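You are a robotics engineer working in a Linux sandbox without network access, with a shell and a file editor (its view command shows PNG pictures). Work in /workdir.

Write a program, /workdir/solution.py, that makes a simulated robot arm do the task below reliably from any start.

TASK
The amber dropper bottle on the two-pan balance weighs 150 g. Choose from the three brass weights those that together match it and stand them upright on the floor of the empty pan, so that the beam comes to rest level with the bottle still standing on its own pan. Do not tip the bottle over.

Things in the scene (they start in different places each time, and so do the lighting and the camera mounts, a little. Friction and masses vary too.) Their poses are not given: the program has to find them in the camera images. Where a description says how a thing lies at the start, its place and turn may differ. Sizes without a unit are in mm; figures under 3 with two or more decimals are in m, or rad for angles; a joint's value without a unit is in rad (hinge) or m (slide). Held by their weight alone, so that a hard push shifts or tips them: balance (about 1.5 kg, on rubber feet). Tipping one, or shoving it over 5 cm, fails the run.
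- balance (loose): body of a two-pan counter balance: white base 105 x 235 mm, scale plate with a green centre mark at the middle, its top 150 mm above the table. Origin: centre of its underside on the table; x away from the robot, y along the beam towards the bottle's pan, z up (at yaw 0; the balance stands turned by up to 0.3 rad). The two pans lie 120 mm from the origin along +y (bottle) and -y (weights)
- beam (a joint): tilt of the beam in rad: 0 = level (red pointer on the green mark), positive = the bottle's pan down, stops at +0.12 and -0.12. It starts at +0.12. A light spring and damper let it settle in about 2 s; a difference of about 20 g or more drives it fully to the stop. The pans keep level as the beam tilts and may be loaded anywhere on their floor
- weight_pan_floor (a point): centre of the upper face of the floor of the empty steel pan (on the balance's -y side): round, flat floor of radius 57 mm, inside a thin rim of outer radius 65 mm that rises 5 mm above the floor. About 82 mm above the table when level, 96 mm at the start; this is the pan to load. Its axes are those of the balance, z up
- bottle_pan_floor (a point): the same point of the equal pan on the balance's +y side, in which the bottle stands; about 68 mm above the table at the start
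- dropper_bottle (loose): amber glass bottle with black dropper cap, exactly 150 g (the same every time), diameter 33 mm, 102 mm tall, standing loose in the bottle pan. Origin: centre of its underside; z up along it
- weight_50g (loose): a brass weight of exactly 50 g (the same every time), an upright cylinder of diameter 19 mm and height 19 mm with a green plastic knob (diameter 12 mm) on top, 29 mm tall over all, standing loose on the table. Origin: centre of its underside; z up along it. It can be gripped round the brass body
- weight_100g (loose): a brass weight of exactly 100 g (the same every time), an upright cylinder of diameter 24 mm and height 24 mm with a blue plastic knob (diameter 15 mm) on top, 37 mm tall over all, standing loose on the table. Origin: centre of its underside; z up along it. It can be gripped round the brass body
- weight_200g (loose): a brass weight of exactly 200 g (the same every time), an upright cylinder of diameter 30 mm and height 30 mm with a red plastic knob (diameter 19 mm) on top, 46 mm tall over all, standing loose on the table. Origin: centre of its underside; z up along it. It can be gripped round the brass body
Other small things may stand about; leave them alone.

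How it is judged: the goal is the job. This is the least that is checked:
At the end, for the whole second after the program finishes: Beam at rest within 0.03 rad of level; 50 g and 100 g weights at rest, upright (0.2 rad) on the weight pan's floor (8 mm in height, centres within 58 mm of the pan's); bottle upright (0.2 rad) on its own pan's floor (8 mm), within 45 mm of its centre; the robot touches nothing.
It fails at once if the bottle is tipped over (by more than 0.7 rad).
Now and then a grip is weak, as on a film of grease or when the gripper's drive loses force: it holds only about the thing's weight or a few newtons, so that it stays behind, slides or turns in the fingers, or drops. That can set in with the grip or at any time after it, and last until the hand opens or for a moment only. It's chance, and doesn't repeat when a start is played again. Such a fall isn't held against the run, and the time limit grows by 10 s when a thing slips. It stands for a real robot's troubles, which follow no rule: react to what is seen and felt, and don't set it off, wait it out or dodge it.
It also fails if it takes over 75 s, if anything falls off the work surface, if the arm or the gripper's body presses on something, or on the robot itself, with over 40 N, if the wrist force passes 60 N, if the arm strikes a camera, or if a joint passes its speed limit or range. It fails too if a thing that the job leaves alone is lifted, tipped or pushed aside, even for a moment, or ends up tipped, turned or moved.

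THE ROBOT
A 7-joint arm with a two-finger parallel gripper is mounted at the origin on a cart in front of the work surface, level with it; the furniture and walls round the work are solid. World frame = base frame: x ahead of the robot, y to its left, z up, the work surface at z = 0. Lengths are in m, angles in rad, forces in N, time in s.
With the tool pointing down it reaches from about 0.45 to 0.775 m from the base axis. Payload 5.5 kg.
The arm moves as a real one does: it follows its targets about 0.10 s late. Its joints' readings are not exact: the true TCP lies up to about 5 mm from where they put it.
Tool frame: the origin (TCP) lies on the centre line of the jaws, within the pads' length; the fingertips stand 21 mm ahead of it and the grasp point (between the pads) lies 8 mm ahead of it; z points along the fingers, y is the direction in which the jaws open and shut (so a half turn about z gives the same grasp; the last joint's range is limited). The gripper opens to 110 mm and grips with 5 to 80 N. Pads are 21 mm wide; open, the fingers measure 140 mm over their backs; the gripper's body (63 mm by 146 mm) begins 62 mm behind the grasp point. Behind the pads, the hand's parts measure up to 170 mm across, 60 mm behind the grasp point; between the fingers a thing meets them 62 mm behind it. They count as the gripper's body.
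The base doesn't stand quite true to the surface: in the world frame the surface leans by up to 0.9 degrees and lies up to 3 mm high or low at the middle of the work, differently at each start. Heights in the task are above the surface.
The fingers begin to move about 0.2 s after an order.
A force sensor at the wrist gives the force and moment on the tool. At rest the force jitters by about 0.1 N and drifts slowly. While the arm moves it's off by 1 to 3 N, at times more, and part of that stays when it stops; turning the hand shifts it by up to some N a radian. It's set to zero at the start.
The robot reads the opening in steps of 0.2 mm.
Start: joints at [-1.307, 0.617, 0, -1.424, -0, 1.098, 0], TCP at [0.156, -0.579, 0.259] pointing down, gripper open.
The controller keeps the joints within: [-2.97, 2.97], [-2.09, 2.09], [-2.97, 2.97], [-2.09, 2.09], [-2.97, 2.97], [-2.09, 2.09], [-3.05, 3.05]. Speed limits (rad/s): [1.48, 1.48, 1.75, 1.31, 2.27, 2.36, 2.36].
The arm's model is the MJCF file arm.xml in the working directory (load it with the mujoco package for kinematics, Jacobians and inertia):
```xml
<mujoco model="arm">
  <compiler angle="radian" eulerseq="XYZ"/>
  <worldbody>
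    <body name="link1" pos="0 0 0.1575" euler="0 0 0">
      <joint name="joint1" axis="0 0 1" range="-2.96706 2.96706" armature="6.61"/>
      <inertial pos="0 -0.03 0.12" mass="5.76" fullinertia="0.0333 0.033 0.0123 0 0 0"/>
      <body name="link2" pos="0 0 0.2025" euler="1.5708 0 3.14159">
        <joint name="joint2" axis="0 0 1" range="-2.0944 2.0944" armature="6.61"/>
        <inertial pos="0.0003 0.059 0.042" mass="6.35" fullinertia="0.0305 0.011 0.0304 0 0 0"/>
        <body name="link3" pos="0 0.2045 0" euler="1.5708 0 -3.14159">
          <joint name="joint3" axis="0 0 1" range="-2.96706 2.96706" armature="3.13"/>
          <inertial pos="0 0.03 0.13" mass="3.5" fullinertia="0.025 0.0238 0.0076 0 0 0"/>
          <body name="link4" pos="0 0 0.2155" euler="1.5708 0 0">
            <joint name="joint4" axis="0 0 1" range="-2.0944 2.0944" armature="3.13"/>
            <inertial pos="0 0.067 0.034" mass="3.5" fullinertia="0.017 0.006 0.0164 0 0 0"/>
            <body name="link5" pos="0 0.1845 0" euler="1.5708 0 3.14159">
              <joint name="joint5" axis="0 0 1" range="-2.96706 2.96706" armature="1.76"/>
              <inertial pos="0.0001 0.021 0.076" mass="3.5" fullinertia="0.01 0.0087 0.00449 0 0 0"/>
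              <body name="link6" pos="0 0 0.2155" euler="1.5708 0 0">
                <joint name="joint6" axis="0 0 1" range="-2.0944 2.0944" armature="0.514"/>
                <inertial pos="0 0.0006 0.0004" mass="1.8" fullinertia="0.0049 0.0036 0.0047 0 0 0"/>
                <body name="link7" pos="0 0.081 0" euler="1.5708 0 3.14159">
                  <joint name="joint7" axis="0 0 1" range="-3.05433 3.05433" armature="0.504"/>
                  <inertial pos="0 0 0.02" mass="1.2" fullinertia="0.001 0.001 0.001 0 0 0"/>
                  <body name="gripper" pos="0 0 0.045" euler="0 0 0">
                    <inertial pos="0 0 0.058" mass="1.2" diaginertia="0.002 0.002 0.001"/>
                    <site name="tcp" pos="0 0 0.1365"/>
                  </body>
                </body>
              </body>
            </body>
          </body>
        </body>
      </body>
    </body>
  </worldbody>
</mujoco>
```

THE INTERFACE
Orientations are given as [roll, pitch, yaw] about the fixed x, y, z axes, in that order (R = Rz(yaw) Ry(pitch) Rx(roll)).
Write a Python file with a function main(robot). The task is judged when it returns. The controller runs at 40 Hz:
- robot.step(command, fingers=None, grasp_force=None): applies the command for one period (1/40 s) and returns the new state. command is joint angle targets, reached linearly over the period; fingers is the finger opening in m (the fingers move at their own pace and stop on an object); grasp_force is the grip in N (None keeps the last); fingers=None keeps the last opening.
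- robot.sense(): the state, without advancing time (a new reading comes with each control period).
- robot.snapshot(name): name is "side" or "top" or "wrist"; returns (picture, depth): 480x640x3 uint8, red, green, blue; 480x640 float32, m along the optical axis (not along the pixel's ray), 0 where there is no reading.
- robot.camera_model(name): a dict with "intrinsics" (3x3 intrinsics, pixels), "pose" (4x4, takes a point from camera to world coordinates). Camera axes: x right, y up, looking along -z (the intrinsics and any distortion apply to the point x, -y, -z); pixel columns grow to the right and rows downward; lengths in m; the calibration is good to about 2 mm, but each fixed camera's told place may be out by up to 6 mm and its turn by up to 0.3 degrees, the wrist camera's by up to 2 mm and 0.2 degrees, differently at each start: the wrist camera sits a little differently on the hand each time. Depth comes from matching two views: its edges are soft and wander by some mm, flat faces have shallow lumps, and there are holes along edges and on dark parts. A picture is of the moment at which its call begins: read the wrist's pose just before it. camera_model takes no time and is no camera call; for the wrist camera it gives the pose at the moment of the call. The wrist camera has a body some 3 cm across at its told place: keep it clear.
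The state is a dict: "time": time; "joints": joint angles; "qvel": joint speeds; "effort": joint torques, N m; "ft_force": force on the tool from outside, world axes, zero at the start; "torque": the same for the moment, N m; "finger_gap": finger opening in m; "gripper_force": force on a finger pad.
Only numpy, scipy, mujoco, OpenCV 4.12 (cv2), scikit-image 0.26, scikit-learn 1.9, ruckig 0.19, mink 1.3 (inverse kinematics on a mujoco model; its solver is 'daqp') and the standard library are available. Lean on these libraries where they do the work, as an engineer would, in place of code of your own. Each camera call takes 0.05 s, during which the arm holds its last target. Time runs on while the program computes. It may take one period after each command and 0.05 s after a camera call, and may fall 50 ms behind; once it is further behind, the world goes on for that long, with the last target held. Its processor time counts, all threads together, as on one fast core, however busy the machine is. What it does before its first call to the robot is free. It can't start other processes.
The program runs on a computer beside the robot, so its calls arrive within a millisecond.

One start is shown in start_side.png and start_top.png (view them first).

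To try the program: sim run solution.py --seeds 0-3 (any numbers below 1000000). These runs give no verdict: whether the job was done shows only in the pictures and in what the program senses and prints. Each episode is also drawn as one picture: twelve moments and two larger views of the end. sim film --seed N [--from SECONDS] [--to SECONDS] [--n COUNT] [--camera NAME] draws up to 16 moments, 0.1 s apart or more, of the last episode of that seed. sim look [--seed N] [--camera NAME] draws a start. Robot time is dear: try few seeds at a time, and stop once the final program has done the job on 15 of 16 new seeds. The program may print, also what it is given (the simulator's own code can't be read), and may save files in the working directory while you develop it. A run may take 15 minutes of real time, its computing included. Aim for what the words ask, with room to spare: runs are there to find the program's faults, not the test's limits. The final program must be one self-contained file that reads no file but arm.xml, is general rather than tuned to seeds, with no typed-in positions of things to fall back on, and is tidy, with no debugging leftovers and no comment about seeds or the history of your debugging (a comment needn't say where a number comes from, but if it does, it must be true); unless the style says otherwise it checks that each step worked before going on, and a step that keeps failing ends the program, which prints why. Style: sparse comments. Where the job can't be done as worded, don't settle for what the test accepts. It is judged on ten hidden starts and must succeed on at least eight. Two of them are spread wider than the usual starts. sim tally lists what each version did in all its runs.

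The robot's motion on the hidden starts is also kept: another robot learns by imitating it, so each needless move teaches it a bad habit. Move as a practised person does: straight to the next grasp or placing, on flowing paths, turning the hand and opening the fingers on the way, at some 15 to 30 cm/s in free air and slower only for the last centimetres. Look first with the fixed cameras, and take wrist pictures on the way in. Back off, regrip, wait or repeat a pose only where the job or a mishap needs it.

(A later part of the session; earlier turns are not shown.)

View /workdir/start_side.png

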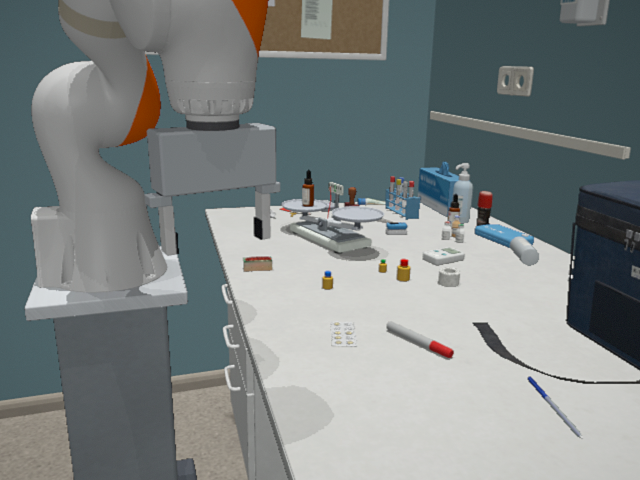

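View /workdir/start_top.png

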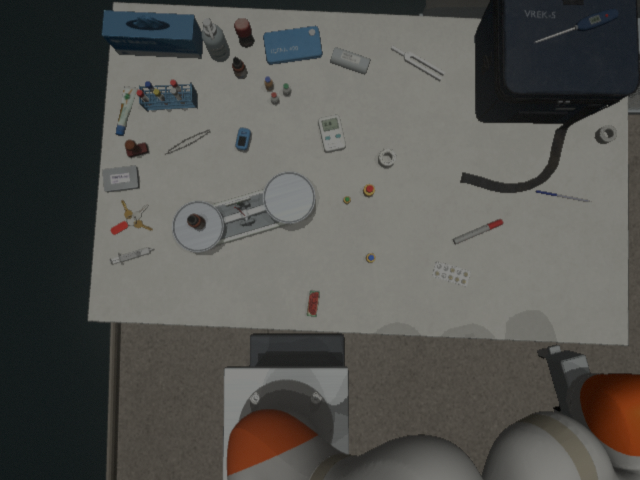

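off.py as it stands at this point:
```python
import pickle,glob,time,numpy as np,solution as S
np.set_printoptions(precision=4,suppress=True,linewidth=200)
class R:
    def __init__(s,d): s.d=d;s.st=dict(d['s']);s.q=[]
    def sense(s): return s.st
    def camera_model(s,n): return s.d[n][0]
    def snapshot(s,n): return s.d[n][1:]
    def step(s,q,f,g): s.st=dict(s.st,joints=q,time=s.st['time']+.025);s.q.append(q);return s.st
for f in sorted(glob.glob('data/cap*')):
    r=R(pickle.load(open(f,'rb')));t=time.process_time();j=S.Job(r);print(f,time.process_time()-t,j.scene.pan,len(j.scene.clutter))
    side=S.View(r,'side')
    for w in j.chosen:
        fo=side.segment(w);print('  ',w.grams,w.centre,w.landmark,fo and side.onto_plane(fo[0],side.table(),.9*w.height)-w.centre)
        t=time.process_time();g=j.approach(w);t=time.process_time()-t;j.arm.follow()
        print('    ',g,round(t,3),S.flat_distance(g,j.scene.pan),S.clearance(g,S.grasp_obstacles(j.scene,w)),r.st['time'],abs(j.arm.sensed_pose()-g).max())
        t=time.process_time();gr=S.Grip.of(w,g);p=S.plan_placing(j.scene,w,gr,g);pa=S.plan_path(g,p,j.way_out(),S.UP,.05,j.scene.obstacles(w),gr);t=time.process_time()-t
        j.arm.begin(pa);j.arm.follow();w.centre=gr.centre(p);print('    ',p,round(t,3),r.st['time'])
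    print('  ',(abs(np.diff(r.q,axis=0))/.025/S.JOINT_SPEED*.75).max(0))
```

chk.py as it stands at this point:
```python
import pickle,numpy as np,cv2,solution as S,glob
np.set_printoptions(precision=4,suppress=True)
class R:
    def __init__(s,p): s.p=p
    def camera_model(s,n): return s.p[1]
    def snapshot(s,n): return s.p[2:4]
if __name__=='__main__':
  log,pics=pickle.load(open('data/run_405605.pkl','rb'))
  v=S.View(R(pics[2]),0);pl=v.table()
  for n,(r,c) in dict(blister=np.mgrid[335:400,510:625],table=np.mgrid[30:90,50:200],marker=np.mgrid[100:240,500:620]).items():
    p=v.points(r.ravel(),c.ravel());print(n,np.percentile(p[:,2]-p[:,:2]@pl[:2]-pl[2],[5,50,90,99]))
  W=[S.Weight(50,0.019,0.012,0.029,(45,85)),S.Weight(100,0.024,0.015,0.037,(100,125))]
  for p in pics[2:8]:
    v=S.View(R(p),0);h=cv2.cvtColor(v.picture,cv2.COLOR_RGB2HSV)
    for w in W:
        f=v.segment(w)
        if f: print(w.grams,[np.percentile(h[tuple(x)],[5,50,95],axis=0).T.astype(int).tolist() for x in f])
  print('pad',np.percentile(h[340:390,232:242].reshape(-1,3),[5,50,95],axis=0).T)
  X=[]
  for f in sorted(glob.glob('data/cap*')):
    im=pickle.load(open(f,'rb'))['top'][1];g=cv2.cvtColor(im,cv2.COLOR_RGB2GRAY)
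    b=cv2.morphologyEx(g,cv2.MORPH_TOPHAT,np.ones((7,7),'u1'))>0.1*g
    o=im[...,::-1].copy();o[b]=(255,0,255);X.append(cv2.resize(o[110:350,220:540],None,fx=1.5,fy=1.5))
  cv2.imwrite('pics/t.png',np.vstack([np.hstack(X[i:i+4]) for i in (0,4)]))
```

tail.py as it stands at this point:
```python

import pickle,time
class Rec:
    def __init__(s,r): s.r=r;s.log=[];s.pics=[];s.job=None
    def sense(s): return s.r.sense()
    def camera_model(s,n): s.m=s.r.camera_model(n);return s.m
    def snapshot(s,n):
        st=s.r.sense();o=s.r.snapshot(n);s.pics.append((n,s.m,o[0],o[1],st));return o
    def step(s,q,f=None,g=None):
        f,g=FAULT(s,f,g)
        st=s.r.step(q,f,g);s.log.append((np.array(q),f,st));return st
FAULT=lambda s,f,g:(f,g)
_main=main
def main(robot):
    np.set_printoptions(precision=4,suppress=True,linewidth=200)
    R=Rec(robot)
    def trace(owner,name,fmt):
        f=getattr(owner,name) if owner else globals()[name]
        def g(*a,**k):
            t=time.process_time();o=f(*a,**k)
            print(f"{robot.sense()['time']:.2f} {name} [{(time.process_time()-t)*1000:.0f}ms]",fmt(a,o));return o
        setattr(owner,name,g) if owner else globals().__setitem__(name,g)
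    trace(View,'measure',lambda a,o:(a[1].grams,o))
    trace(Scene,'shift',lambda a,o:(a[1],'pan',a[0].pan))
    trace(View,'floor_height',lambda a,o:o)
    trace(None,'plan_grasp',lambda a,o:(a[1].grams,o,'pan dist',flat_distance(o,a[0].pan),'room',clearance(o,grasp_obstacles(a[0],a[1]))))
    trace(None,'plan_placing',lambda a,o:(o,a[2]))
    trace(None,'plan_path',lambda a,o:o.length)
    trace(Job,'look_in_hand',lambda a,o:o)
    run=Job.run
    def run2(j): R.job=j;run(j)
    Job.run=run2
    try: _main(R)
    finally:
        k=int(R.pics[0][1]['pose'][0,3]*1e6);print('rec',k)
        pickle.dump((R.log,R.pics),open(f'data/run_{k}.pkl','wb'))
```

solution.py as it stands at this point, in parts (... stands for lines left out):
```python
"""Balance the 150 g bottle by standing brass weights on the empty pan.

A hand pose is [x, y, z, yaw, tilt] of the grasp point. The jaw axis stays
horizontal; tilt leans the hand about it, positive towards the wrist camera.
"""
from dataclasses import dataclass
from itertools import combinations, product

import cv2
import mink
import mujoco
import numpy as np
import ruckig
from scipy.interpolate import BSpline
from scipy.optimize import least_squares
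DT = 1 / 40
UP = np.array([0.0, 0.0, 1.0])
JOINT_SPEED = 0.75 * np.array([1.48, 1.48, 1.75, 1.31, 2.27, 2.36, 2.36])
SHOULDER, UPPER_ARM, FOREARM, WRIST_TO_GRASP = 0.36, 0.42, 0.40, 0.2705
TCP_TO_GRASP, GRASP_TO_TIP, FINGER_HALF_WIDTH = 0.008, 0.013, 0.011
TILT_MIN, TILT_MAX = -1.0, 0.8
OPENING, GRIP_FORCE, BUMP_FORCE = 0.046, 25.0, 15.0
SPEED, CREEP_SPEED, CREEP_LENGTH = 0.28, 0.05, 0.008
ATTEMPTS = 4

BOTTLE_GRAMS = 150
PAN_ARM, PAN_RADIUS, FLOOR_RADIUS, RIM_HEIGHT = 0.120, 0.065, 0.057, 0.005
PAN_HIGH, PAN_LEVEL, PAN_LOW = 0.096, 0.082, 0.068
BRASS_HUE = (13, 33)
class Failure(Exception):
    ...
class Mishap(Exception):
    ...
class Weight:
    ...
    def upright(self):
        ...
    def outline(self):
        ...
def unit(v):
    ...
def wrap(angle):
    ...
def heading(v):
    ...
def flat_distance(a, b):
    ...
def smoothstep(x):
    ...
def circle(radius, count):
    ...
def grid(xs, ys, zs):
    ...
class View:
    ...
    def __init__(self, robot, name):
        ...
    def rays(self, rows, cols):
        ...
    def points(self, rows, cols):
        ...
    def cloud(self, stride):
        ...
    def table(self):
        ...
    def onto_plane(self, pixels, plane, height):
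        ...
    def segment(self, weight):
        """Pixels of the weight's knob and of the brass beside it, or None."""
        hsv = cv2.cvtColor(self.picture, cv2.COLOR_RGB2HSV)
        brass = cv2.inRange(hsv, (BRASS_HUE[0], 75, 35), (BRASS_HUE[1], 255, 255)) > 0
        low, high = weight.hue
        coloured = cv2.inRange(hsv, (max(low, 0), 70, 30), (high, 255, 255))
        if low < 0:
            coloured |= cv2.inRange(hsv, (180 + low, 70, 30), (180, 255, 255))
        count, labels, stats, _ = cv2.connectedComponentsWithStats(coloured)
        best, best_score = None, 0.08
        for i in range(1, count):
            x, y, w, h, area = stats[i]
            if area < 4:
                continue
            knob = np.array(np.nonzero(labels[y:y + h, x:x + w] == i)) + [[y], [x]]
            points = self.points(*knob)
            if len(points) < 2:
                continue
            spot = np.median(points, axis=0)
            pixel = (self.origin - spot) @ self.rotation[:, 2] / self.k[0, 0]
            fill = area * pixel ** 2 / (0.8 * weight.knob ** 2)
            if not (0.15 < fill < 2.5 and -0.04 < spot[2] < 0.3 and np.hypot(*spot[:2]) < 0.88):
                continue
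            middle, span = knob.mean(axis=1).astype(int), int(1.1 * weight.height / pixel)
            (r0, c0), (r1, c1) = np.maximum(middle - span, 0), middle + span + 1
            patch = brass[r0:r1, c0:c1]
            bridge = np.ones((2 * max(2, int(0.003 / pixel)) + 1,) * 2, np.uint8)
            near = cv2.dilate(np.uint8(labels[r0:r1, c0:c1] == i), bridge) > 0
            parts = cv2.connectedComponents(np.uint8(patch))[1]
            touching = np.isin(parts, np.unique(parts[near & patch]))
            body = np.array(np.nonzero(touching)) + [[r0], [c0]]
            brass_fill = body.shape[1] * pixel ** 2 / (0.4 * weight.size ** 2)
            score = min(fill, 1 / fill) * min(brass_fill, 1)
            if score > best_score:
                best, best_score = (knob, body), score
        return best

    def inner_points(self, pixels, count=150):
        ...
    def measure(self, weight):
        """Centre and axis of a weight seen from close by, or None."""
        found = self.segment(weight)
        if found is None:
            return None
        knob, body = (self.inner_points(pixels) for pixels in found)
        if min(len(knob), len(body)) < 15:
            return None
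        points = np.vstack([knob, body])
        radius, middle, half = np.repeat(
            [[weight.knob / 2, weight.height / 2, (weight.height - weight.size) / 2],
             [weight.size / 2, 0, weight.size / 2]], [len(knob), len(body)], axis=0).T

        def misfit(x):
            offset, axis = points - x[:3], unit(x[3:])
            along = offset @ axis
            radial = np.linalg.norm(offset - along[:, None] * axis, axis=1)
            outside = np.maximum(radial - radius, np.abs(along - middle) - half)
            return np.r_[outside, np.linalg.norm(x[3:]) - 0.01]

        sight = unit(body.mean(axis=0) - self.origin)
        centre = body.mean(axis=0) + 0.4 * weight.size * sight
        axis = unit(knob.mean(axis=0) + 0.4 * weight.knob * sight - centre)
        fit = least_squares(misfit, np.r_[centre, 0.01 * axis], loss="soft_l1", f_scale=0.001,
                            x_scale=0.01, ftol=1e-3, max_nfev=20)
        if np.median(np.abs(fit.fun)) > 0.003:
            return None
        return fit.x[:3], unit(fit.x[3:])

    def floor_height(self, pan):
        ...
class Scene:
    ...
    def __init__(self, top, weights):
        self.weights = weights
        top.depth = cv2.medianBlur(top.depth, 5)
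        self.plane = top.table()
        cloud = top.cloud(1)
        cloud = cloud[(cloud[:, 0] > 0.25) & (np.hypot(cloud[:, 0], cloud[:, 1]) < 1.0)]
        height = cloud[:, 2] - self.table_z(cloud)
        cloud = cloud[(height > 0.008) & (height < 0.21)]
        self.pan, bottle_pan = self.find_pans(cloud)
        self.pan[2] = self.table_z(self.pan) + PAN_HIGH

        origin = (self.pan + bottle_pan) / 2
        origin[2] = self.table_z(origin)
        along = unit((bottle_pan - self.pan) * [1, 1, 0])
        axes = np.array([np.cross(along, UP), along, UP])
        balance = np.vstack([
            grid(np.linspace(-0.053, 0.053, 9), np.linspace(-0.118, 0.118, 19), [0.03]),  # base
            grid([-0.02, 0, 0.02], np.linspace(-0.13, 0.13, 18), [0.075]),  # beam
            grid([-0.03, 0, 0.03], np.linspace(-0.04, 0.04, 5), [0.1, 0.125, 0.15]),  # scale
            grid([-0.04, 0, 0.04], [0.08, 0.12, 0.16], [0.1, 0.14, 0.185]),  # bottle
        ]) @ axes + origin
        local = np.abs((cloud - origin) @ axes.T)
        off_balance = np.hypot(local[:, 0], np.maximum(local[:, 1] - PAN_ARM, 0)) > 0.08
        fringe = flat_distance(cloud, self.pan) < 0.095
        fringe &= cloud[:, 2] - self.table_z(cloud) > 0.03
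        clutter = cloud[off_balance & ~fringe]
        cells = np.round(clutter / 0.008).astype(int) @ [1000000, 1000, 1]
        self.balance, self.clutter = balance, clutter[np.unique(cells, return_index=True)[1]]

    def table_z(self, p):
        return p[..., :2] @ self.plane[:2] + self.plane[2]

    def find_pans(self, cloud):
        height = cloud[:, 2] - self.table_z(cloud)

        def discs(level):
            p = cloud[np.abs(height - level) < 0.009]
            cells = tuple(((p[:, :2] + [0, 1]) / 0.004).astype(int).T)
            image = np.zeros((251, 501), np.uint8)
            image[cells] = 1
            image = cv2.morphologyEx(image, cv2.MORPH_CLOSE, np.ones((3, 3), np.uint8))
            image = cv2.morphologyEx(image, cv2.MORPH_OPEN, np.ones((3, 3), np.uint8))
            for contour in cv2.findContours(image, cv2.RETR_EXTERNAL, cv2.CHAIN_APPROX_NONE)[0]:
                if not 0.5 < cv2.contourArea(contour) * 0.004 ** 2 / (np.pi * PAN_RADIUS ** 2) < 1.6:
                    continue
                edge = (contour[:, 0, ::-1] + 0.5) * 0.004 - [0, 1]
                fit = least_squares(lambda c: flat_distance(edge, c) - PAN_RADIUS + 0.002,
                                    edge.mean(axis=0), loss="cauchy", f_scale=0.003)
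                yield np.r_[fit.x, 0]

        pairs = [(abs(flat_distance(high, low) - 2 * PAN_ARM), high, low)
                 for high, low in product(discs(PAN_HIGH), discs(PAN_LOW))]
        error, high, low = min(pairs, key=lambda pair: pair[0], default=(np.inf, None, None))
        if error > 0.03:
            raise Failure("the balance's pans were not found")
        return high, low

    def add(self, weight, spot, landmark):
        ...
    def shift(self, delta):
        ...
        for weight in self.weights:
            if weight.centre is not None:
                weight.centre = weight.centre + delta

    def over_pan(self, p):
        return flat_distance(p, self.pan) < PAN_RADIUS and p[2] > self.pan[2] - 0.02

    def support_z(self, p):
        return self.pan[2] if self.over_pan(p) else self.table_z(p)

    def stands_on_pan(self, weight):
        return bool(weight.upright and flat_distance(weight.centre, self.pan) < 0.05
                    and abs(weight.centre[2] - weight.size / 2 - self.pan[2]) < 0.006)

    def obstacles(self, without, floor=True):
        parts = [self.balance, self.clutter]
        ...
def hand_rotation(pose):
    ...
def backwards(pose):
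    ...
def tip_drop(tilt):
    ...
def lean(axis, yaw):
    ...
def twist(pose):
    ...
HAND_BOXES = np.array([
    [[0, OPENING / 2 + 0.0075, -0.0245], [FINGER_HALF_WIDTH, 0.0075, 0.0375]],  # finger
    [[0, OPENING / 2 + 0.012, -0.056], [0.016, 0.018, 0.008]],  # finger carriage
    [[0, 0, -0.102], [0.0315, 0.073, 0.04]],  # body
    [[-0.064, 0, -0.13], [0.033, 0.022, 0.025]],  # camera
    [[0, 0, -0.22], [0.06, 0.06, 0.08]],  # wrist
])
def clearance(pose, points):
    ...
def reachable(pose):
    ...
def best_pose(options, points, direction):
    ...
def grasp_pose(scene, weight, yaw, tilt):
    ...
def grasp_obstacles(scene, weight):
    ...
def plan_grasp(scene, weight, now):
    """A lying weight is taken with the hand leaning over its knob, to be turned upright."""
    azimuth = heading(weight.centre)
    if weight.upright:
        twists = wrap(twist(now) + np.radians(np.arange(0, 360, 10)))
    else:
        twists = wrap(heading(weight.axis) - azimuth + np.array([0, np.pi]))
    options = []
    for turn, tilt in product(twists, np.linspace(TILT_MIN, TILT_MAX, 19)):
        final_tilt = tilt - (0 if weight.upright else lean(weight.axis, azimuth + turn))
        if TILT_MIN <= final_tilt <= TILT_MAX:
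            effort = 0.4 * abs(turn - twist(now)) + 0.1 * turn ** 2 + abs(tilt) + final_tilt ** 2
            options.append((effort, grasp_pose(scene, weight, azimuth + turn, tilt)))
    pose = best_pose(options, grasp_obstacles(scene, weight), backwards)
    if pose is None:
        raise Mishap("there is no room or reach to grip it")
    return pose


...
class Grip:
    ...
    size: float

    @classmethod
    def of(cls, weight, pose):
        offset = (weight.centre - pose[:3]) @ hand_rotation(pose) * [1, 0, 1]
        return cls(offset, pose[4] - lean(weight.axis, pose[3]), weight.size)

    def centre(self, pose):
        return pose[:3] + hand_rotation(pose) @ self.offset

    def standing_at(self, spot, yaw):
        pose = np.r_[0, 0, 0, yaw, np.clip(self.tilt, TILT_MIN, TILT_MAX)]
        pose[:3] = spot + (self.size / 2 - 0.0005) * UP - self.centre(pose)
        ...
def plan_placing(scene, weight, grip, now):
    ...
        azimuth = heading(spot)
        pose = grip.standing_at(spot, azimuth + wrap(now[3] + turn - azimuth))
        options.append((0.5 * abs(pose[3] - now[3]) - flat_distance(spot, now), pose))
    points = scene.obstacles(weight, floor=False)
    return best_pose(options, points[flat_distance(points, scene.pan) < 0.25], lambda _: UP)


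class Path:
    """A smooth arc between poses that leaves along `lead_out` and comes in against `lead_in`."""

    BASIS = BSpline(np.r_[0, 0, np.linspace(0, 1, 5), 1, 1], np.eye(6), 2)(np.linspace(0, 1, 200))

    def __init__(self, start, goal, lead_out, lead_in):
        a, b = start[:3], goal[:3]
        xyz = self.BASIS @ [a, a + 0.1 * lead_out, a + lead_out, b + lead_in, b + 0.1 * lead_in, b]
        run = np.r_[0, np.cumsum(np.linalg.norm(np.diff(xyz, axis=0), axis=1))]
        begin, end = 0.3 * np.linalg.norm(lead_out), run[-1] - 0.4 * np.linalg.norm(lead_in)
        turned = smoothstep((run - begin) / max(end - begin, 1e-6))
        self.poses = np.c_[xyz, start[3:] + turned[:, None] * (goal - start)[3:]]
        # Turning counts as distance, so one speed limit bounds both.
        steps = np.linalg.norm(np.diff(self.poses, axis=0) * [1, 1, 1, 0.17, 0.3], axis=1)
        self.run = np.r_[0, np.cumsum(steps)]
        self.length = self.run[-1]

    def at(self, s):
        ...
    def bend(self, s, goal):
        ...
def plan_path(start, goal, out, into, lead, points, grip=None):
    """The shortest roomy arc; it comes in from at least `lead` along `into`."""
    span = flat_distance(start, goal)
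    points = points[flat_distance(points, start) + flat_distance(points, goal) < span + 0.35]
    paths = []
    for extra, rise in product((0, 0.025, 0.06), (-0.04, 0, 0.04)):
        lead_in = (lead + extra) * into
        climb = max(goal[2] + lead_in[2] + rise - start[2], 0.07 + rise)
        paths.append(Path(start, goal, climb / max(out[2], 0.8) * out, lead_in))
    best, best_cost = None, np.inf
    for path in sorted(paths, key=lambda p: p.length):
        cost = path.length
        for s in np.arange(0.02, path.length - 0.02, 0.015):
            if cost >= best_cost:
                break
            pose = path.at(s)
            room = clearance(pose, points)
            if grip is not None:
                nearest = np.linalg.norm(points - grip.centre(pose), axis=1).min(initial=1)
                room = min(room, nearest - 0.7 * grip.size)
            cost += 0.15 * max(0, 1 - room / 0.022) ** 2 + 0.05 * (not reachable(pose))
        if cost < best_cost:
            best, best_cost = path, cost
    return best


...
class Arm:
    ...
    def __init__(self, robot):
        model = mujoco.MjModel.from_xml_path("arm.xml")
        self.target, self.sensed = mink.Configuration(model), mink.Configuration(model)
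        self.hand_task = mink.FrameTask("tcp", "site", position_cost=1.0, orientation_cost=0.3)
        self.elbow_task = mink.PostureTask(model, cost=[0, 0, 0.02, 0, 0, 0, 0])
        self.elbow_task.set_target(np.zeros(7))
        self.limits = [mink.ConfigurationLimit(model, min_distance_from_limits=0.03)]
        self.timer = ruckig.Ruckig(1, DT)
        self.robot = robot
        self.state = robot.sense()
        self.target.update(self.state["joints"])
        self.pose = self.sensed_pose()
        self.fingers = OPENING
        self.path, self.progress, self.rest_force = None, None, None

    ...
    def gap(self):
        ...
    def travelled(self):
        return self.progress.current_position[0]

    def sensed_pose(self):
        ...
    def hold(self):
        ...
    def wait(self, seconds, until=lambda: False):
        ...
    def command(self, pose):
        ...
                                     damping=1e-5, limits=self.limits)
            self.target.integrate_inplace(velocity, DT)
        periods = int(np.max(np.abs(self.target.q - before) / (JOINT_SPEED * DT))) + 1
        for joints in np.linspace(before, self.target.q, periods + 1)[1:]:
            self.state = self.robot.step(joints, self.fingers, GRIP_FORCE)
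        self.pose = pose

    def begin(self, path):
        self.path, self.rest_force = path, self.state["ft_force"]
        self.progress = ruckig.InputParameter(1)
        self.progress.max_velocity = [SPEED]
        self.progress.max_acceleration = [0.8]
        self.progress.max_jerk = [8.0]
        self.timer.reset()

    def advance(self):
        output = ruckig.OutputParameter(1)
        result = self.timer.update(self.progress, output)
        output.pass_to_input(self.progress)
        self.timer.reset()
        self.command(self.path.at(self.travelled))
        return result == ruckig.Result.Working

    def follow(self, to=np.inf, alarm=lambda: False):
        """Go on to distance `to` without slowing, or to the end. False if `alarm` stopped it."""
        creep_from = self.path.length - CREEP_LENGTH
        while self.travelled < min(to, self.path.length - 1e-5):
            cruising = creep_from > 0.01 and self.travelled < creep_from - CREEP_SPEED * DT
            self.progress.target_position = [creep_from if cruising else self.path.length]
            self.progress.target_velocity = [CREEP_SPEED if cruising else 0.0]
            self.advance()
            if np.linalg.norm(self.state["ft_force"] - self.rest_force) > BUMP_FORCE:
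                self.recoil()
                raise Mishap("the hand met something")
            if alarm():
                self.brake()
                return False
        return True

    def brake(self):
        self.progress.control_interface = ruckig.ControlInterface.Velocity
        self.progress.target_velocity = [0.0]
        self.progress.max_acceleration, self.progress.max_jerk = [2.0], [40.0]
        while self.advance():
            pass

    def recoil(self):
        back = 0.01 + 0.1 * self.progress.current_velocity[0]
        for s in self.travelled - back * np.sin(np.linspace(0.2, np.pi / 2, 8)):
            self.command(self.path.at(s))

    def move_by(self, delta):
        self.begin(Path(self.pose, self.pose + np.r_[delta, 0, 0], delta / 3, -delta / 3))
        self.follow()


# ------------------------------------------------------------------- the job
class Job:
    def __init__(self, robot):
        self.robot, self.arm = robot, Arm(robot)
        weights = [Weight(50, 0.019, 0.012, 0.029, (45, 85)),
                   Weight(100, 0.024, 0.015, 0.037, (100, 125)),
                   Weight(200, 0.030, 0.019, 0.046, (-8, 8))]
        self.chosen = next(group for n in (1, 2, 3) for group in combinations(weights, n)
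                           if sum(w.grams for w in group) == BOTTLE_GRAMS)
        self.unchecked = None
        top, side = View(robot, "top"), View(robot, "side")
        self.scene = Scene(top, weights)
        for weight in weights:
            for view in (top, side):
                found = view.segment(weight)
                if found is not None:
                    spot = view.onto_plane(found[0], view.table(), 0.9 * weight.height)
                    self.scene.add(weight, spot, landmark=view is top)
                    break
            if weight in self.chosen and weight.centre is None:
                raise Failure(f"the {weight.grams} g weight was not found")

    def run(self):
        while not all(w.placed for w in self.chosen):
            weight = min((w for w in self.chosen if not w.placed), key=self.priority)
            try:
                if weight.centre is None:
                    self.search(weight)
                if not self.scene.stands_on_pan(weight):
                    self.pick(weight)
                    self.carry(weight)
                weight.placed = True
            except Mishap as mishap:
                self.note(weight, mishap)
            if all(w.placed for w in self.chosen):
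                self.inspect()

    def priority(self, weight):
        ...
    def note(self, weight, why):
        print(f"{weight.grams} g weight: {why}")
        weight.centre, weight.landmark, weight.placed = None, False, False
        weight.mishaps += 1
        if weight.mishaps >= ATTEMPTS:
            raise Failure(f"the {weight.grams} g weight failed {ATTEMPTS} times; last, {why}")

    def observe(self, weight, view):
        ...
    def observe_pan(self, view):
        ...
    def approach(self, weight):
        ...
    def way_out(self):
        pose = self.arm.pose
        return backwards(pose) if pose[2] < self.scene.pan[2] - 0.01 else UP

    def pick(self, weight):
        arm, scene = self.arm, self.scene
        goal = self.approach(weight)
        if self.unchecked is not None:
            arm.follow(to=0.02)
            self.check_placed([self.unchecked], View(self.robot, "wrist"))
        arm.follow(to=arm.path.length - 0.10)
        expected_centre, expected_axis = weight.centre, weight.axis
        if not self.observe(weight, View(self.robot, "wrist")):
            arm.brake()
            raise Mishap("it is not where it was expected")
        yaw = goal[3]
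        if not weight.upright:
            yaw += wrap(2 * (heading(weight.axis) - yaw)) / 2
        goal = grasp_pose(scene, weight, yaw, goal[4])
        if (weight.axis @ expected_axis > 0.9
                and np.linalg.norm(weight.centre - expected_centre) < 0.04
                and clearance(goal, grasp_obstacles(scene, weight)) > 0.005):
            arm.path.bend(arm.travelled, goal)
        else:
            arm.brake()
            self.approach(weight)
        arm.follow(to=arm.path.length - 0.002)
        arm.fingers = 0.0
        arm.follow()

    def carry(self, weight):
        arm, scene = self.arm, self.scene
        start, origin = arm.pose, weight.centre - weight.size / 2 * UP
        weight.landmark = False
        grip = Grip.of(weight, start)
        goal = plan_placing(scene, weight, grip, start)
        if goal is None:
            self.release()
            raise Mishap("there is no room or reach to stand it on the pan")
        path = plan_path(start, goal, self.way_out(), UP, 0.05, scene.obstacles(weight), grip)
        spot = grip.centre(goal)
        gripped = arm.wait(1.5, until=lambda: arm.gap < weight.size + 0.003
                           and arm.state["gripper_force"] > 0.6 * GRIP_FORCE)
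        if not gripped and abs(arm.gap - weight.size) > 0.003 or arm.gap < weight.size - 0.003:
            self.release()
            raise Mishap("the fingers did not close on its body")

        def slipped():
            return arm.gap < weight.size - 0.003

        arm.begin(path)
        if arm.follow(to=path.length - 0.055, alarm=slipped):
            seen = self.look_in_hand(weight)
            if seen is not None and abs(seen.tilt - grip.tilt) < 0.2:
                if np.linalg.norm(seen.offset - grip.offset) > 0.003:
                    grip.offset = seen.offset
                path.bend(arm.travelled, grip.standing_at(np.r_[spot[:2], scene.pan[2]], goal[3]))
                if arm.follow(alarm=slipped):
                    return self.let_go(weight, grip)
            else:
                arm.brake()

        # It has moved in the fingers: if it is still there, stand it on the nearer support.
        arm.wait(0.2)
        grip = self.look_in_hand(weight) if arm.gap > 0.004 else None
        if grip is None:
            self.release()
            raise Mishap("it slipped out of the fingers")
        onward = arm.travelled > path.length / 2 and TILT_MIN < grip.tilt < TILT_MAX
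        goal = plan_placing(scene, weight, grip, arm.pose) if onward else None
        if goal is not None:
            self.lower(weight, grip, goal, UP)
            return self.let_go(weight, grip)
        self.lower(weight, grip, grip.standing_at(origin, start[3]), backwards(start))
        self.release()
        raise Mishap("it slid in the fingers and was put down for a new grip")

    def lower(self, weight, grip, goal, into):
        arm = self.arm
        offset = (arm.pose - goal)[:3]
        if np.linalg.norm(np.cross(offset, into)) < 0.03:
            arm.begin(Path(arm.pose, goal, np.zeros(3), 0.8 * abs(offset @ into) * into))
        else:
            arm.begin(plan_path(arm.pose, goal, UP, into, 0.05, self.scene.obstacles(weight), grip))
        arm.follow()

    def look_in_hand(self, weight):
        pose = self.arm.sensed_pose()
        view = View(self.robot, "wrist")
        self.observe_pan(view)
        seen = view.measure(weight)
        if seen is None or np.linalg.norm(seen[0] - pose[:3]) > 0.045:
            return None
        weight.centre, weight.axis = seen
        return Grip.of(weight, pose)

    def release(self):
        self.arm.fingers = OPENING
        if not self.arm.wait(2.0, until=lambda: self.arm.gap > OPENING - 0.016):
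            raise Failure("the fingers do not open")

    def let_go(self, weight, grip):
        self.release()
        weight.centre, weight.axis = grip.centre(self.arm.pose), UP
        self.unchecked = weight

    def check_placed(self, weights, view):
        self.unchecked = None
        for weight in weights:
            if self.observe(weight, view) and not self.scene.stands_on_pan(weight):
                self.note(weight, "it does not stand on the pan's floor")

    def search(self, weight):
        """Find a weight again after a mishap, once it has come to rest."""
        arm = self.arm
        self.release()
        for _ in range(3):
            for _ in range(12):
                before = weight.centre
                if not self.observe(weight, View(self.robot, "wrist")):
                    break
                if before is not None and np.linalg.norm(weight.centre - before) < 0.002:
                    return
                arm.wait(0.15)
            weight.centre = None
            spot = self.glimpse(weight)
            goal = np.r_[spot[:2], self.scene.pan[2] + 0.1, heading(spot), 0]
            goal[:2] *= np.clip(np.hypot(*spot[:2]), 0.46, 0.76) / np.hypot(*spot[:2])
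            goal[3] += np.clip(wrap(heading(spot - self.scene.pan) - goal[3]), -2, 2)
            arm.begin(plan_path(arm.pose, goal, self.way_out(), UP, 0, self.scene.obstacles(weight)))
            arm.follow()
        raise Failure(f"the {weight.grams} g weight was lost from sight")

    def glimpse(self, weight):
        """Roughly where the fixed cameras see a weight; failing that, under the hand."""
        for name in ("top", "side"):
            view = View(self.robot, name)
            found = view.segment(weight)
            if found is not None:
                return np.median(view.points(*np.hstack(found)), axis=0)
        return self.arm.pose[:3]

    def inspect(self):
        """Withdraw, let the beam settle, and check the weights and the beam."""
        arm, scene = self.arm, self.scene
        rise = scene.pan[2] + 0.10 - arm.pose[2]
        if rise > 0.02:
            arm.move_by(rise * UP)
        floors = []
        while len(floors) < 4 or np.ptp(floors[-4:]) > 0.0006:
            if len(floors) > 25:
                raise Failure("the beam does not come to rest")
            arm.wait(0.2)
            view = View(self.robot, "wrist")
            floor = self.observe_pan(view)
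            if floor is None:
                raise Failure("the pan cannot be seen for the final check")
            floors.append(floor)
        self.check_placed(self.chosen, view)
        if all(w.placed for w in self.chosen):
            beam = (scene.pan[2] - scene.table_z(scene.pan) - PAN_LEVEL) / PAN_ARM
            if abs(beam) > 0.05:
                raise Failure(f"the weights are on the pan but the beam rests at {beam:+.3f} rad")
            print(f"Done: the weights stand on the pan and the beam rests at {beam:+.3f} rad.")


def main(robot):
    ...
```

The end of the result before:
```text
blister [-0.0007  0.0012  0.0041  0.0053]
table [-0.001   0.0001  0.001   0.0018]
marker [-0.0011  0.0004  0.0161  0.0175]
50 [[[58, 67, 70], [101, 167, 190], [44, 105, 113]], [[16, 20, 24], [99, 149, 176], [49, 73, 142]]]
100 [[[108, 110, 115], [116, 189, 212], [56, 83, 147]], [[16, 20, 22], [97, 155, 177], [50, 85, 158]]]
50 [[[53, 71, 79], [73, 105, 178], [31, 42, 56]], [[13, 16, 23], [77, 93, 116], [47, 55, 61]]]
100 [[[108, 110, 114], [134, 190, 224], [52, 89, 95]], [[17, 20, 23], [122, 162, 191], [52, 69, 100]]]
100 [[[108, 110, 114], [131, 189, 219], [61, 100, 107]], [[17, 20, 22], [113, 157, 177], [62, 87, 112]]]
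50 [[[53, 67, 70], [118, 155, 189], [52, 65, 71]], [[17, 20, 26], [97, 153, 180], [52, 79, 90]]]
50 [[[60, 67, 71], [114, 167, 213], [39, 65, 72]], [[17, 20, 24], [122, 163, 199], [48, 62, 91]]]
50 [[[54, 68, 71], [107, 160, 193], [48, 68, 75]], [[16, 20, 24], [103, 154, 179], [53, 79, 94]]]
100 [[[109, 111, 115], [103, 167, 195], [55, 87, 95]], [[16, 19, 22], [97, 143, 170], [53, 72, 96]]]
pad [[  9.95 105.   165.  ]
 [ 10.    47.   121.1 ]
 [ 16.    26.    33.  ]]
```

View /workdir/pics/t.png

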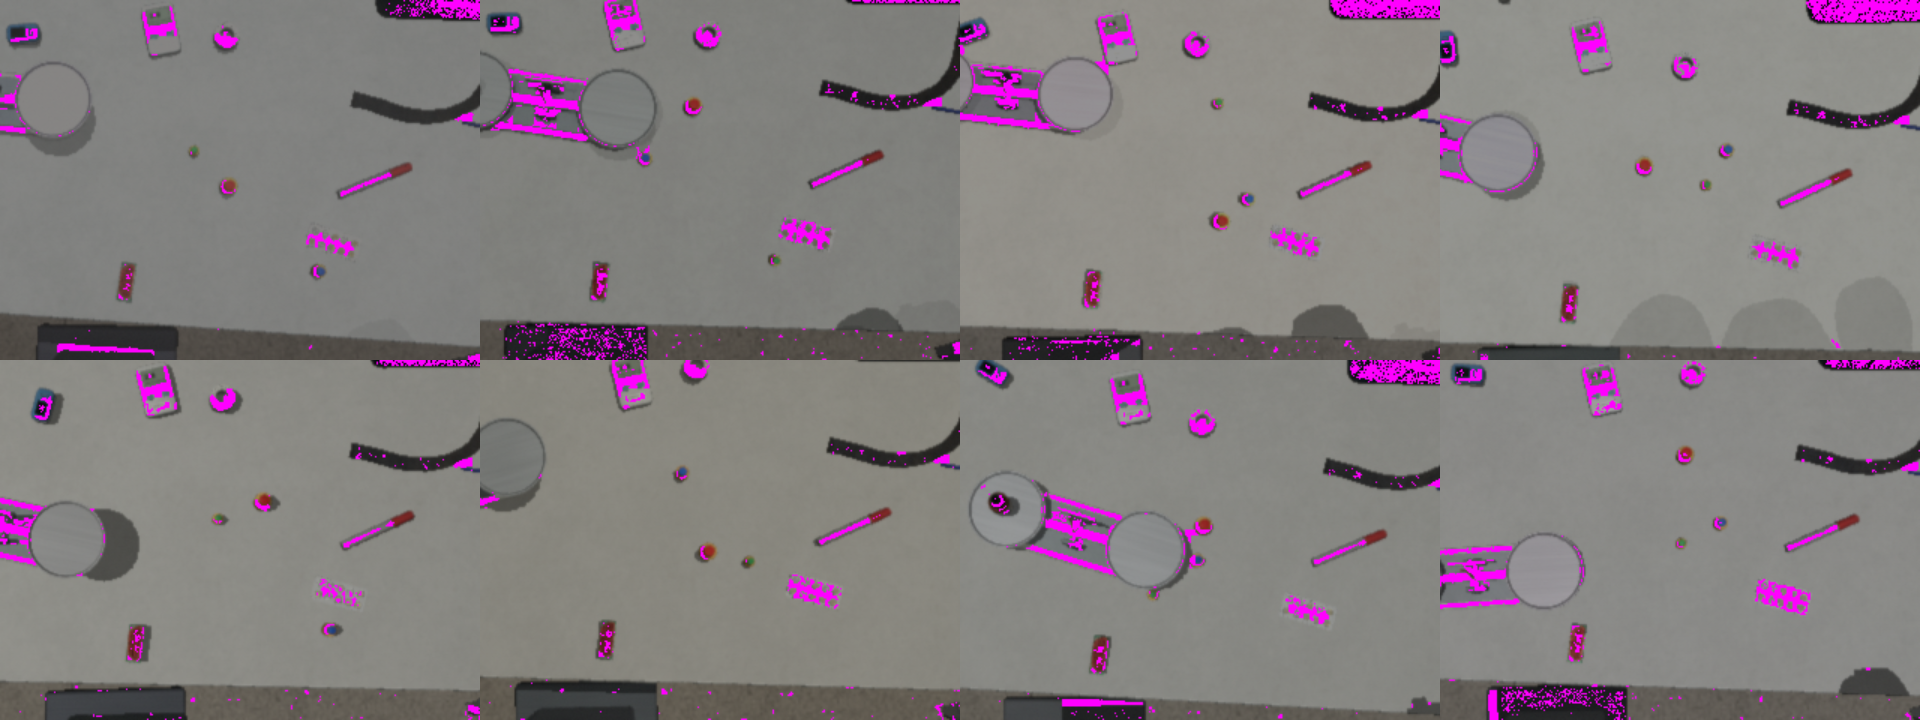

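```bash
cd /workdir; cat > ed.py <<'E'
s=open('solution.py').read()
def rep(a,b):
    global s
    assert s.count(a)==1,(s.count(a),a)
    s=s.replace(a,b)
def block(a,b,new):
    global s
    i=s.index(a);j=s.index(b,i);s=s[:i]+new+s[j:]
def save(): open('solution.py','w').write(s)
E
python - <<'E'
from ed import *
rep("SPEED, CREEP_SPEED, CREEP_LENGTH = 0.28, 0.05, 0.008","SPEED, ACCELERATION, DECELERATION, JERK = 0.28, 0.8, 0.5, 4.0")
rep("from dataclasses import dataclass","from dataclasses import dataclass, replace")
rep('''"""Pixels of the weight's knob and of the brass beside it, or None."""''','''"""Candidates for the weight as (score, knob pixels, brass pixels), best first."""''')
rep("        brass = cv2.inRange(hsv, (BRASS_HUE[0], 75, 35)","        hsv[..., 2] = cv2.multiply(hsv[..., 1], hsv[..., 2], scale=1 / 255)  # chroma\n        brass = cv2.inRange(hsv, (BRASS_HUE[0], 70, 14)")
rep("(max(low, 0), 70, 30)","(max(low, 0), 65, 14)");rep("(180 + low, 70, 30)","(180 + low, 65, 14)")
rep("""        best, best_score = None, 0.08
        for i in range(1, count):
            x, y, w, h, area = stats[i]
            if area < 4:
                continue
""","""        candidates = []
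        for i in 1 + np.flatnonzero(stats[1:, cv2.CC_STAT_AREA] >= 4):
            x, y, w, h, area = stats[i]
""")
rep("count, labels, stats, _ =","_, labels, stats, _ =")
rep("""            if not (0.15 < fill < 2.5 and -0.04 < spot[2] < 0.3 and np.hypot(*spot[:2]) < 0.88):
""","""            knob_sized = 0.15 < fill < 2.5 and (max(w, h) - 2) * pixel < 1.8 * weight.knob
            if not (knob_sized and -0.04 < spot[2] < 0.3 and np.hypot(*spot[:2]) < 0.88):
""")
rep("""            score = min(fill, 1 / fill) * min(brass_fill, 1)
            if score > best_score:
                best, best_score = (knob, body), score
        return best
""","""            score = min(fill, 1, 1.5 / fill) * min(brass_fill, 1, 6 - brass_fill)
            if score > 0.1:
                candidates.append((score, knob, body))
        return sorted(candidates, key=lambda candidate: -candidate[0])
""")
rep("""        found = self.segment(weight)
        if found is None:
            return None
        knob, body = (self.inner_points(pixels) for pixels in found)
""","""        fits = (self.fit(weight, self.inner_points(knob), self.inner_points(body))
                for _, knob, body in self.segment(weight))
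        return next(filter(None, fits), None)

    def fit(self, weight, knob, body):
""")
rep("np.median(np.abs(fit.fun)) > 0.003","np.median(np.abs(fit.fun)) > 0.002")
rep("""        cloud = cloud[(height > 0.008) & (height < 0.21)]
""","""        cloud = np.vstack([cloud[(height > 0.008) & (height < 0.21)], self.flat_things(top)])
""")
rep("""    def find_pans(self""",'''    def flat_things(self, top):
        """Things too low to show in depth, found as bright specks on the table."""
        grey = cv2.cvtColor(top.picture, cv2.COLOR_RGB2GRAY)
        specks = cv2.morphologyEx(grey, cv2.MORPH_TOPHAT, np.ones((7, 7), np.uint8)) > 0.1 * grey
        p = top.points(*np.nonzero(specks & (grey > 0.6 * np.median(grey))))
        p = p[np.abs(p[:, 2] - self.table_z(p)) < 0.008]
        return np.c_[p[:, :2], self.table_z(p) + 0.002]

    def find_pans(self''')
rep("""    def support_z(self, p):
        return self.pan[2] if self.over_pan(p) else self.table_z(p)

""","")
rep("""        if TILT_MIN <= final_tilt <= TILT_MAX:
            effort = 0.4 * abs(turn - twist(now)) + 0.1 * turn ** 2 + abs(tilt) + final_tilt ** 2
            options.append((effort, grasp_pose(scene, weight, azimuth + turn, tilt)))
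""","""        effort = 0.4 * abs(turn - twist(now)) + 0.1 * turn ** 2 + abs(tilt)
        effort += final_tilt ** 2 if TILT_MIN <= final_tilt <= TILT_MAX else 6
        options.append((effort, grasp_pose(scene, weight, azimuth + turn, tilt)))
""")
rep("""    def centre(self, pose):""","""    @property
    def can_stand(self):
        return TILT_MIN - 0.05 < self.tilt < TILT_MAX + 0.05

    def centre(self, pose):""")
block("class Path:","        run = np.r_[0, np.cumsum(np.linalg",'''def plan_laying(scene, weight, now):
    """A pose that lays a weight, gripped lying, where the hand can then lean over its knob."""
    tilt = np.sign(lean(weight.axis, now[3])) * TILT_MAX
    steps = np.linspace(-0.15, 0.15, 7)
    options = []
    for spot, turn in product(weight.centre + grid(steps, steps, [0]), np.linspace(-2.4, 2.4, 13)):
        if spot[0] > 0.38 and 0.46 < np.hypot(*spot[:2]) < 0.74:
            spot = np.r_[spot[:2], scene.table_z(spot) + weight.size / 2]
            pose = grasp_pose(scene, replace(weight, centre=spot), heading(spot) + turn, tilt)
            if all(reachable(pose + [0, 0, 0, slack, 0]) for slack in (-0.3, 0.3)):
                options.append((0.4 * abs(pose[3] - now[3]) + 5 * flat_distance(spot, now), pose))
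    pose = best_pose(options, scene.obstacles(weight), lambda _: UP)
    if pose is None:
        return None
    return np.r_[pose[:2], pose[2] - tip_drop(tilt) + tip_drop(now[4]), pose[3], now[4]]


class Path:
    """A smooth arc between poses that leaves along `lead_out` and comes in against `lead_in`."""

    BASIS = BSpline(np.r_[0, 0, np.linspace(0, 1, 5), 1, 1], np.eye(6), 2)(np.linspace(0, 1, 200))

    def __init__(self, start, goal, lead_out, lead_in):
        a, b = start[:3] + lead_out, goal[:3] + lead_in
        leads = np.linalg.norm([lead_out, lead_in], axis=1)
        corner = leads / max(np.linalg.norm(b - a) / 2.5, leads.sum(), 1e-6)
        xyz = self.BASIS @ [start[:3], a, a + corner[0] * (b - a), b - corner[1] * (b - a), b,
                            goal[:3]]
''')
rep("0.3 * np.linalg.norm(lead_out), run[-1] - 0.4 * np.linalg.norm(lead_in)","0.3 * leads[0], run[-1] - 0.4 * leads[1]")
rep("""        paths.append(Path(start, goal, climb / max(out[2], 0.8) * out, lead_in))
""","""        lead_out = np.zeros(3) if out is None else climb / max(out[2], 0.8) * out
        paths.append(Path(start, goal, lead_out, lead_in))
""")
rep('''"""The shortest roomy arc; it comes in from at least `lead` along `into`."""''','''"""The shortest roomy arc that leaves along `out`, if given, and comes in against `into`."""''')
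rep("""        self.timer = ruckig.Ruckig(1, DT)
""","")
rep("""        self.path, self.progress, self.rest_force = None, None, None
""","""        self.path, self.timing, self.rest_force = None, None, None
        self.clock = 0.0
""")
rep("return self.progress.current_position[0]","return self.timing.at_time(self.clock)[0][0]")
block("    def begin(self, path):","    def move_by",'''    def begin(self, path):
        self.path, self.rest_force = path, self.state["ft_force"]
        move = ruckig.InputParameter(1)
        move.target_position, move.max_velocity, move.max_jerk = [path.length], [SPEED], [JERK]
        move.max_acceleration, move.min_acceleration = [ACCELERATION], [-DECELERATION]
        self.schedule(move)

    def schedule(self, move):
        self.timing, self.clock = ruckig.Trajectory(1), 0.0
        ruckig.Ruckig(1).calculate(move, self.timing)

    def follow(self, to=np.inf, alarm=lambda: False):
        """Go on to distance `to` without slowing, or to the end. False if `alarm` stopped it."""
        while self.clock < self.timing.duration and self.travelled < to:
            self.clock = min(self.clock + DT, self.timing.duration)
            self.command(self.path.at(self.travelled))
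            if np.linalg.norm(self.state["ft_force"] - self.rest_force) > BUMP_FORCE:
                self.recoil()
                raise Mishap("the hand met something")
            if alarm():
                self.brake()
                return False
        return True

    def brake(self):
        stop = ruckig.InputParameter(1)
        stop.control_interface = ruckig.ControlInterface.Velocity
        stop.current_position, stop.current_velocity, _ = self.timing.at_time(self.clock)
        stop.max_velocity, stop.max_acceleration, stop.max_jerk = [SPEED], [1.8], [30.0]
        self.schedule(stop)
        self.follow()

    def recoil(self):
        back = 0.01 + 0.1 * self.timing.at_time(self.clock)[1][0]
        for s in self.travelled - back * np.sin(np.linspace(0.2, np.pi / 2, 8)):
            self.command(self.path.at(s))

''')
block("            for view in (top, side):","    def run(self)",'''            sightings = [(score * trust, view, knob) for view, trust in ((top, 1), (side, 0.3))
                         for score, knob, _ in view.segment(weight)]
            if sightings:
                _, view, knob = max(sightings, key=lambda sighting: sighting[0])
                spot = view.onto_plane(knob, view.table(), 0.87 * weight.height)
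                self.scene.add(weight, spot, landmark=view is top)
            elif weight in self.chosen:
                raise Failure(f"the {weight.grams} g weight was not found")

''')
rep("""                self.note(weight, mishap)
""","""                self.note(weight, mishap)
                weight.centre = None
""")
rep("weight.centre, weight.landmark, weight.placed = None, False, False","weight.landmark = weight.placed = False")
rep("""        pose = self.arm.pose
        return backwards""","""        pose = self.arm.pose
        if pose[2] > self.scene.pan[2] + 0.08:
            return None
        return backwards""")
rep("arm.follow(to=arm.path.length - 0.002)","arm.follow(to=arm.path.length - 0.001)")
block("    def carry(self","    def lower(self",'''    def carry(self, weight):
        """Plan while the fingers close, then take the weight to the pan."""
        arm, scene = self.arm, self.scene
        start, origin = arm.pose, weight.centre - weight.size / 2 * UP
        weight.landmark = False
        grip = Grip.of(weight, start)
        if grip.can_stand:
            goal = plan_placing(scene, weight, grip, start)
        else:
            goal = plan_laying(scene, weight, start)
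        if goal is None:
            self.release()
            raise Mishap("there is no room or reach to put it down")
        path = plan_path(start, goal, self.way_out(), UP, 0.05, scene.obstacles(weight), grip)
        arm.wait(1.0, until=lambda: arm.gap < weight.size + 0.003
                 and arm.state["gripper_force"] > 0.6 * GRIP_FORCE)
        if abs(arm.gap - weight.size) > 0.004:
            self.release()
            raise Mishap("the fingers did not close on its body")
        arm.begin(path)
        if not grip.can_stand:
            arm.follow()
            self.release()
            weight.centre = None
        elif self.deliver(weight, grip):
            self.let_go(weight, grip)
        else:
            self.rescue(weight, start, origin)

    def deliver(self, weight, grip):
        """Follow the path onto the pan. False if the weight slips or the hand is stopped."""
        arm, path = self.arm, self.arm.path
        held_gap, goal = arm.gap, path.poses[-1]
        spot = grip.centre(goal)

        def slipped():
            return arm.gap < held_gap - 0.003

        try:
            if not arm.follow(to=path.length - 0.05, alarm=slipped):
                return False
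            seen = self.look_in_hand(weight)
            if seen is None or not seen.can_stand or abs(seen.tilt - grip.tilt) > 0.25:
                arm.brake()
                return False
            if (np.linalg.norm(seen.offset - grip.offset) > 0.002
                    or abs(seen.tilt - grip.tilt) > 0.08):
                grip.offset, grip.tilt = seen.offset, seen.tilt
            path.bend(arm.travelled, grip.standing_at(np.r_[spot[:2], self.scene.pan[2]], goal[3]))
            return arm.follow(alarm=slipped)
        except Mishap as mishap:
            print(f"{weight.grams} g weight: {mishap}")
            return False

    def rescue(self, weight, start, origin):
        """If the weight is still in the fingers, stand it on the nearer support."""
        arm = self.arm
        arm.wait(0.15)
        grip = self.look_in_hand(weight) if arm.gap > 0.004 else None
        if grip is not None:
            onward = arm.travelled > arm.path.length / 2 and grip.can_stand
            goal = plan_placing(self.scene, weight, grip, arm.pose) if onward else None
            if goal is not None:
                self.lower(weight, grip, goal, UP)
                self.let_go(weight, grip)
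                return
        held = arm.gap > 0.004
        if held:
            goal = grip.standing_at(origin, start[3]) if grip and grip.can_stand else start
            self.lower(weight, grip, goal, backwards(start))
        self.release()
        raise Mishap("it was put down for a new grip" if held else "it slipped out of the fingers")

''')
rep("""        self.unchecked = weight
""","""        weight.placed, self.unchecked = True, weight
""")
rep("""                if not self.scene.stands_on_pan(weight):
                    self.pick(weight)
                    self.carry(weight)
                weight.placed = True
""","""                weight.placed = self.scene.stands_on_pan(weight)
                if not weight.placed:
                    self.pick(weight)
                    self.carry(weight)
""")
block("    def check_placed","    def search",'''    def check_placed(self, weights, view):
        """Check that the weights stand on the pan; returns those that are out of sight."""
        self.unchecked = None
        unseen = [w for w in weights if not self.observe(w, view)]
        for weight in weights:
            if weight not in unseen and not self.scene.stands_on_pan(weight):
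                self.note(weight, "it does not stand on the pan's floor")
        return unseen

''')
rep("""            found = view.segment(weight)
            if found is not None:
                return np.median(view.points(*np.hstack(found)), axis=0)
""","""            for score, knob, body in view.segment(weight):
                if score > 0.3:
                    return np.median(view.points(*np.hstack([knob, body])), axis=0)
""")
block("        rise = scene.pan[2] + 0.10","def main",'''        if arm.pose[2] < scene.pan[2] + 0.07:
            arm.move_by(0.09 * unit(UP + backwards(arm.pose)))
        floors = []
        while len(floors) < 3 or np.ptp(floors[-3:]) > 0.0005:
            if len(floors) > 25:
                raise Failure("the beam does not come to rest")
            arm.wait(0.22)
            view = View(self.robot, "wrist")
            floor = self.observe_pan(view)
            if floor is None:
                raise Failure("the pan cannot be seen for the final check")
            floors.append(floor)
        unseen = self.check_placed(self.chosen, view)
        if not all(w.placed for w in self.chosen):
            return
        beam = (scene.pan[2] - view.table() @ np.r_[scene.pan[:2], 1] - PAN_LEVEL) / PAN_ARM
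        if abs(beam) < 0.03:
            print(f"Done: the weights are on the pan and the beam rests at {beam:+.3f} rad.")
            return
        if not unseen:
            raise Failure(f"the weights are on the pan but the beam rests at {beam:+.3f} rad")
        for weight in unseen:
            self.note(weight, "it is missing from the pan")
            weight.centre = None


''')
save()
E
python off.py | grep -v True | cut -c1-130 | head -30; python - <<'E'
import pickle,glob,numpy as np,solution as S
from chk import R
W=[S.Weight(50,0.019,0.012,0.029,(45,85)),S.Weight(100,0.024,0.015,0.037,(100,125)),S.Weight(200, 0.030, 0.019, 0.046, (-8, 8))]
for f in sorted(glob.glob('data/cap*')):
    d=pickle.load(open(f,'rb'))
    print([[[round(float(c[0]),2) for c in S.View(R((n,)+d[n]),0).segment(w)] for w in W] for n in('top','side')])
for k in (405605,391760):
  for p in pickle.load(open(f'data/run_{k}.pkl','rb'))[1][2:8]:
    v=S.View(R(p),0);print([[round(float(c[0]),2) for c in v.segment(w)] for w in W],[v.measure(w) is not None for w in W],v.table())
E
```

```text
data/cap_79425866.pkl 0.4517072059999998 [0.6207 0.0554 0.0996] 3569
[[[0.71], [0.67], [0.8]], [[0.67], [0.86], [0.92, 0.38]]]
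[[[0.79], [0.79], [0.78]], [[0.74], [0.92], [0.86, 0.31]]]
[[[0.91], [0.86], [0.74]], [[0.49], [0.76], [0.9, 0.5]]]
[[[0.74], [0.8], [0.76]], [[0.63], [0.79, 0.33], [0.86, 0.33]]]
[[[0.71], [0.84], [0.83]], [[0.62], [0.79], [0.87, 0.45]]]
[[[0.85], [0.83], [0.88]], [[], [0.89, 0.24], [0.92]]]
[[[0.73], [0.79], [0.82]], [[0.66], [0.99], [0.87, 0.19]]]
[[[0.88], [0.78], [0.88]], [[0.62], [0.81], [0.88]]]
[[0.9], [0.92], [1.0]] [True, True, True] [-0.0146 -0.0052  0.0113]
[[], [1.0], []] [False, True, False] [-0.0106 -0.0057  0.0096]
[[], [1.0], []] [False, True, False] [-0.0104 -0.0055  0.0096]
[[0.86], [], []] [True, False, False] [-0.012  -0.0053  0.0096]
[[0.94], [], []] [True, False, False] [-0.0101 -0.0055  0.0093]
[[0.89], [0.97], []] [True, True, False] [-0.0097 -0.0052  0.0093]
[[1.0], [1.0], [1.0]] [True, True, True] [0.0044 0.0024 0.0035]
[[], [0.83, 0.29], [1.0]] [False, True, True] [0.0054 0.0024 0.0034]
[[0.12], [0.82, 0.31], []] [False, True, False] [0.0066 0.0027 0.0031]
[[0.92, 0.56], [], [1.0]] [True, False, True] [0.0054 0.0031 0.0037]
[[0.88], [1.0], [1.0]] [True, True, True] [0.0053 0.0041 0.0038]
[[0.88], [0.94], []] [True, True, False] [0.0052 0.0042 0.0037]
Traceback (most recent call last):
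  File "/workdir/off.py", line 13, in <module>
    fo=side.segment(w);print('  ',w.grams,w.centre,w.landmark,fo and side.onto_plane(fo[0],side.table(),.9*w.height)-w.centre)
                                                                     ~~~~~~~~~~~~~~~^^^^^^^^^^^^^^^^^^^^^^^^^^^^^^^^
  File "/workdir/solution.py", line 134, in onto_plane
    ray = self.rays(*np.mean(pixels, axis=1))
                     ~~~~~~~^^^^^^^^^^^^^^^^
ValueError: setting an array element with a sequence. The requested array has an inhomogeneous shape after 1 dimensions. The detected shape was (3,) + inhomogeneous part.
```

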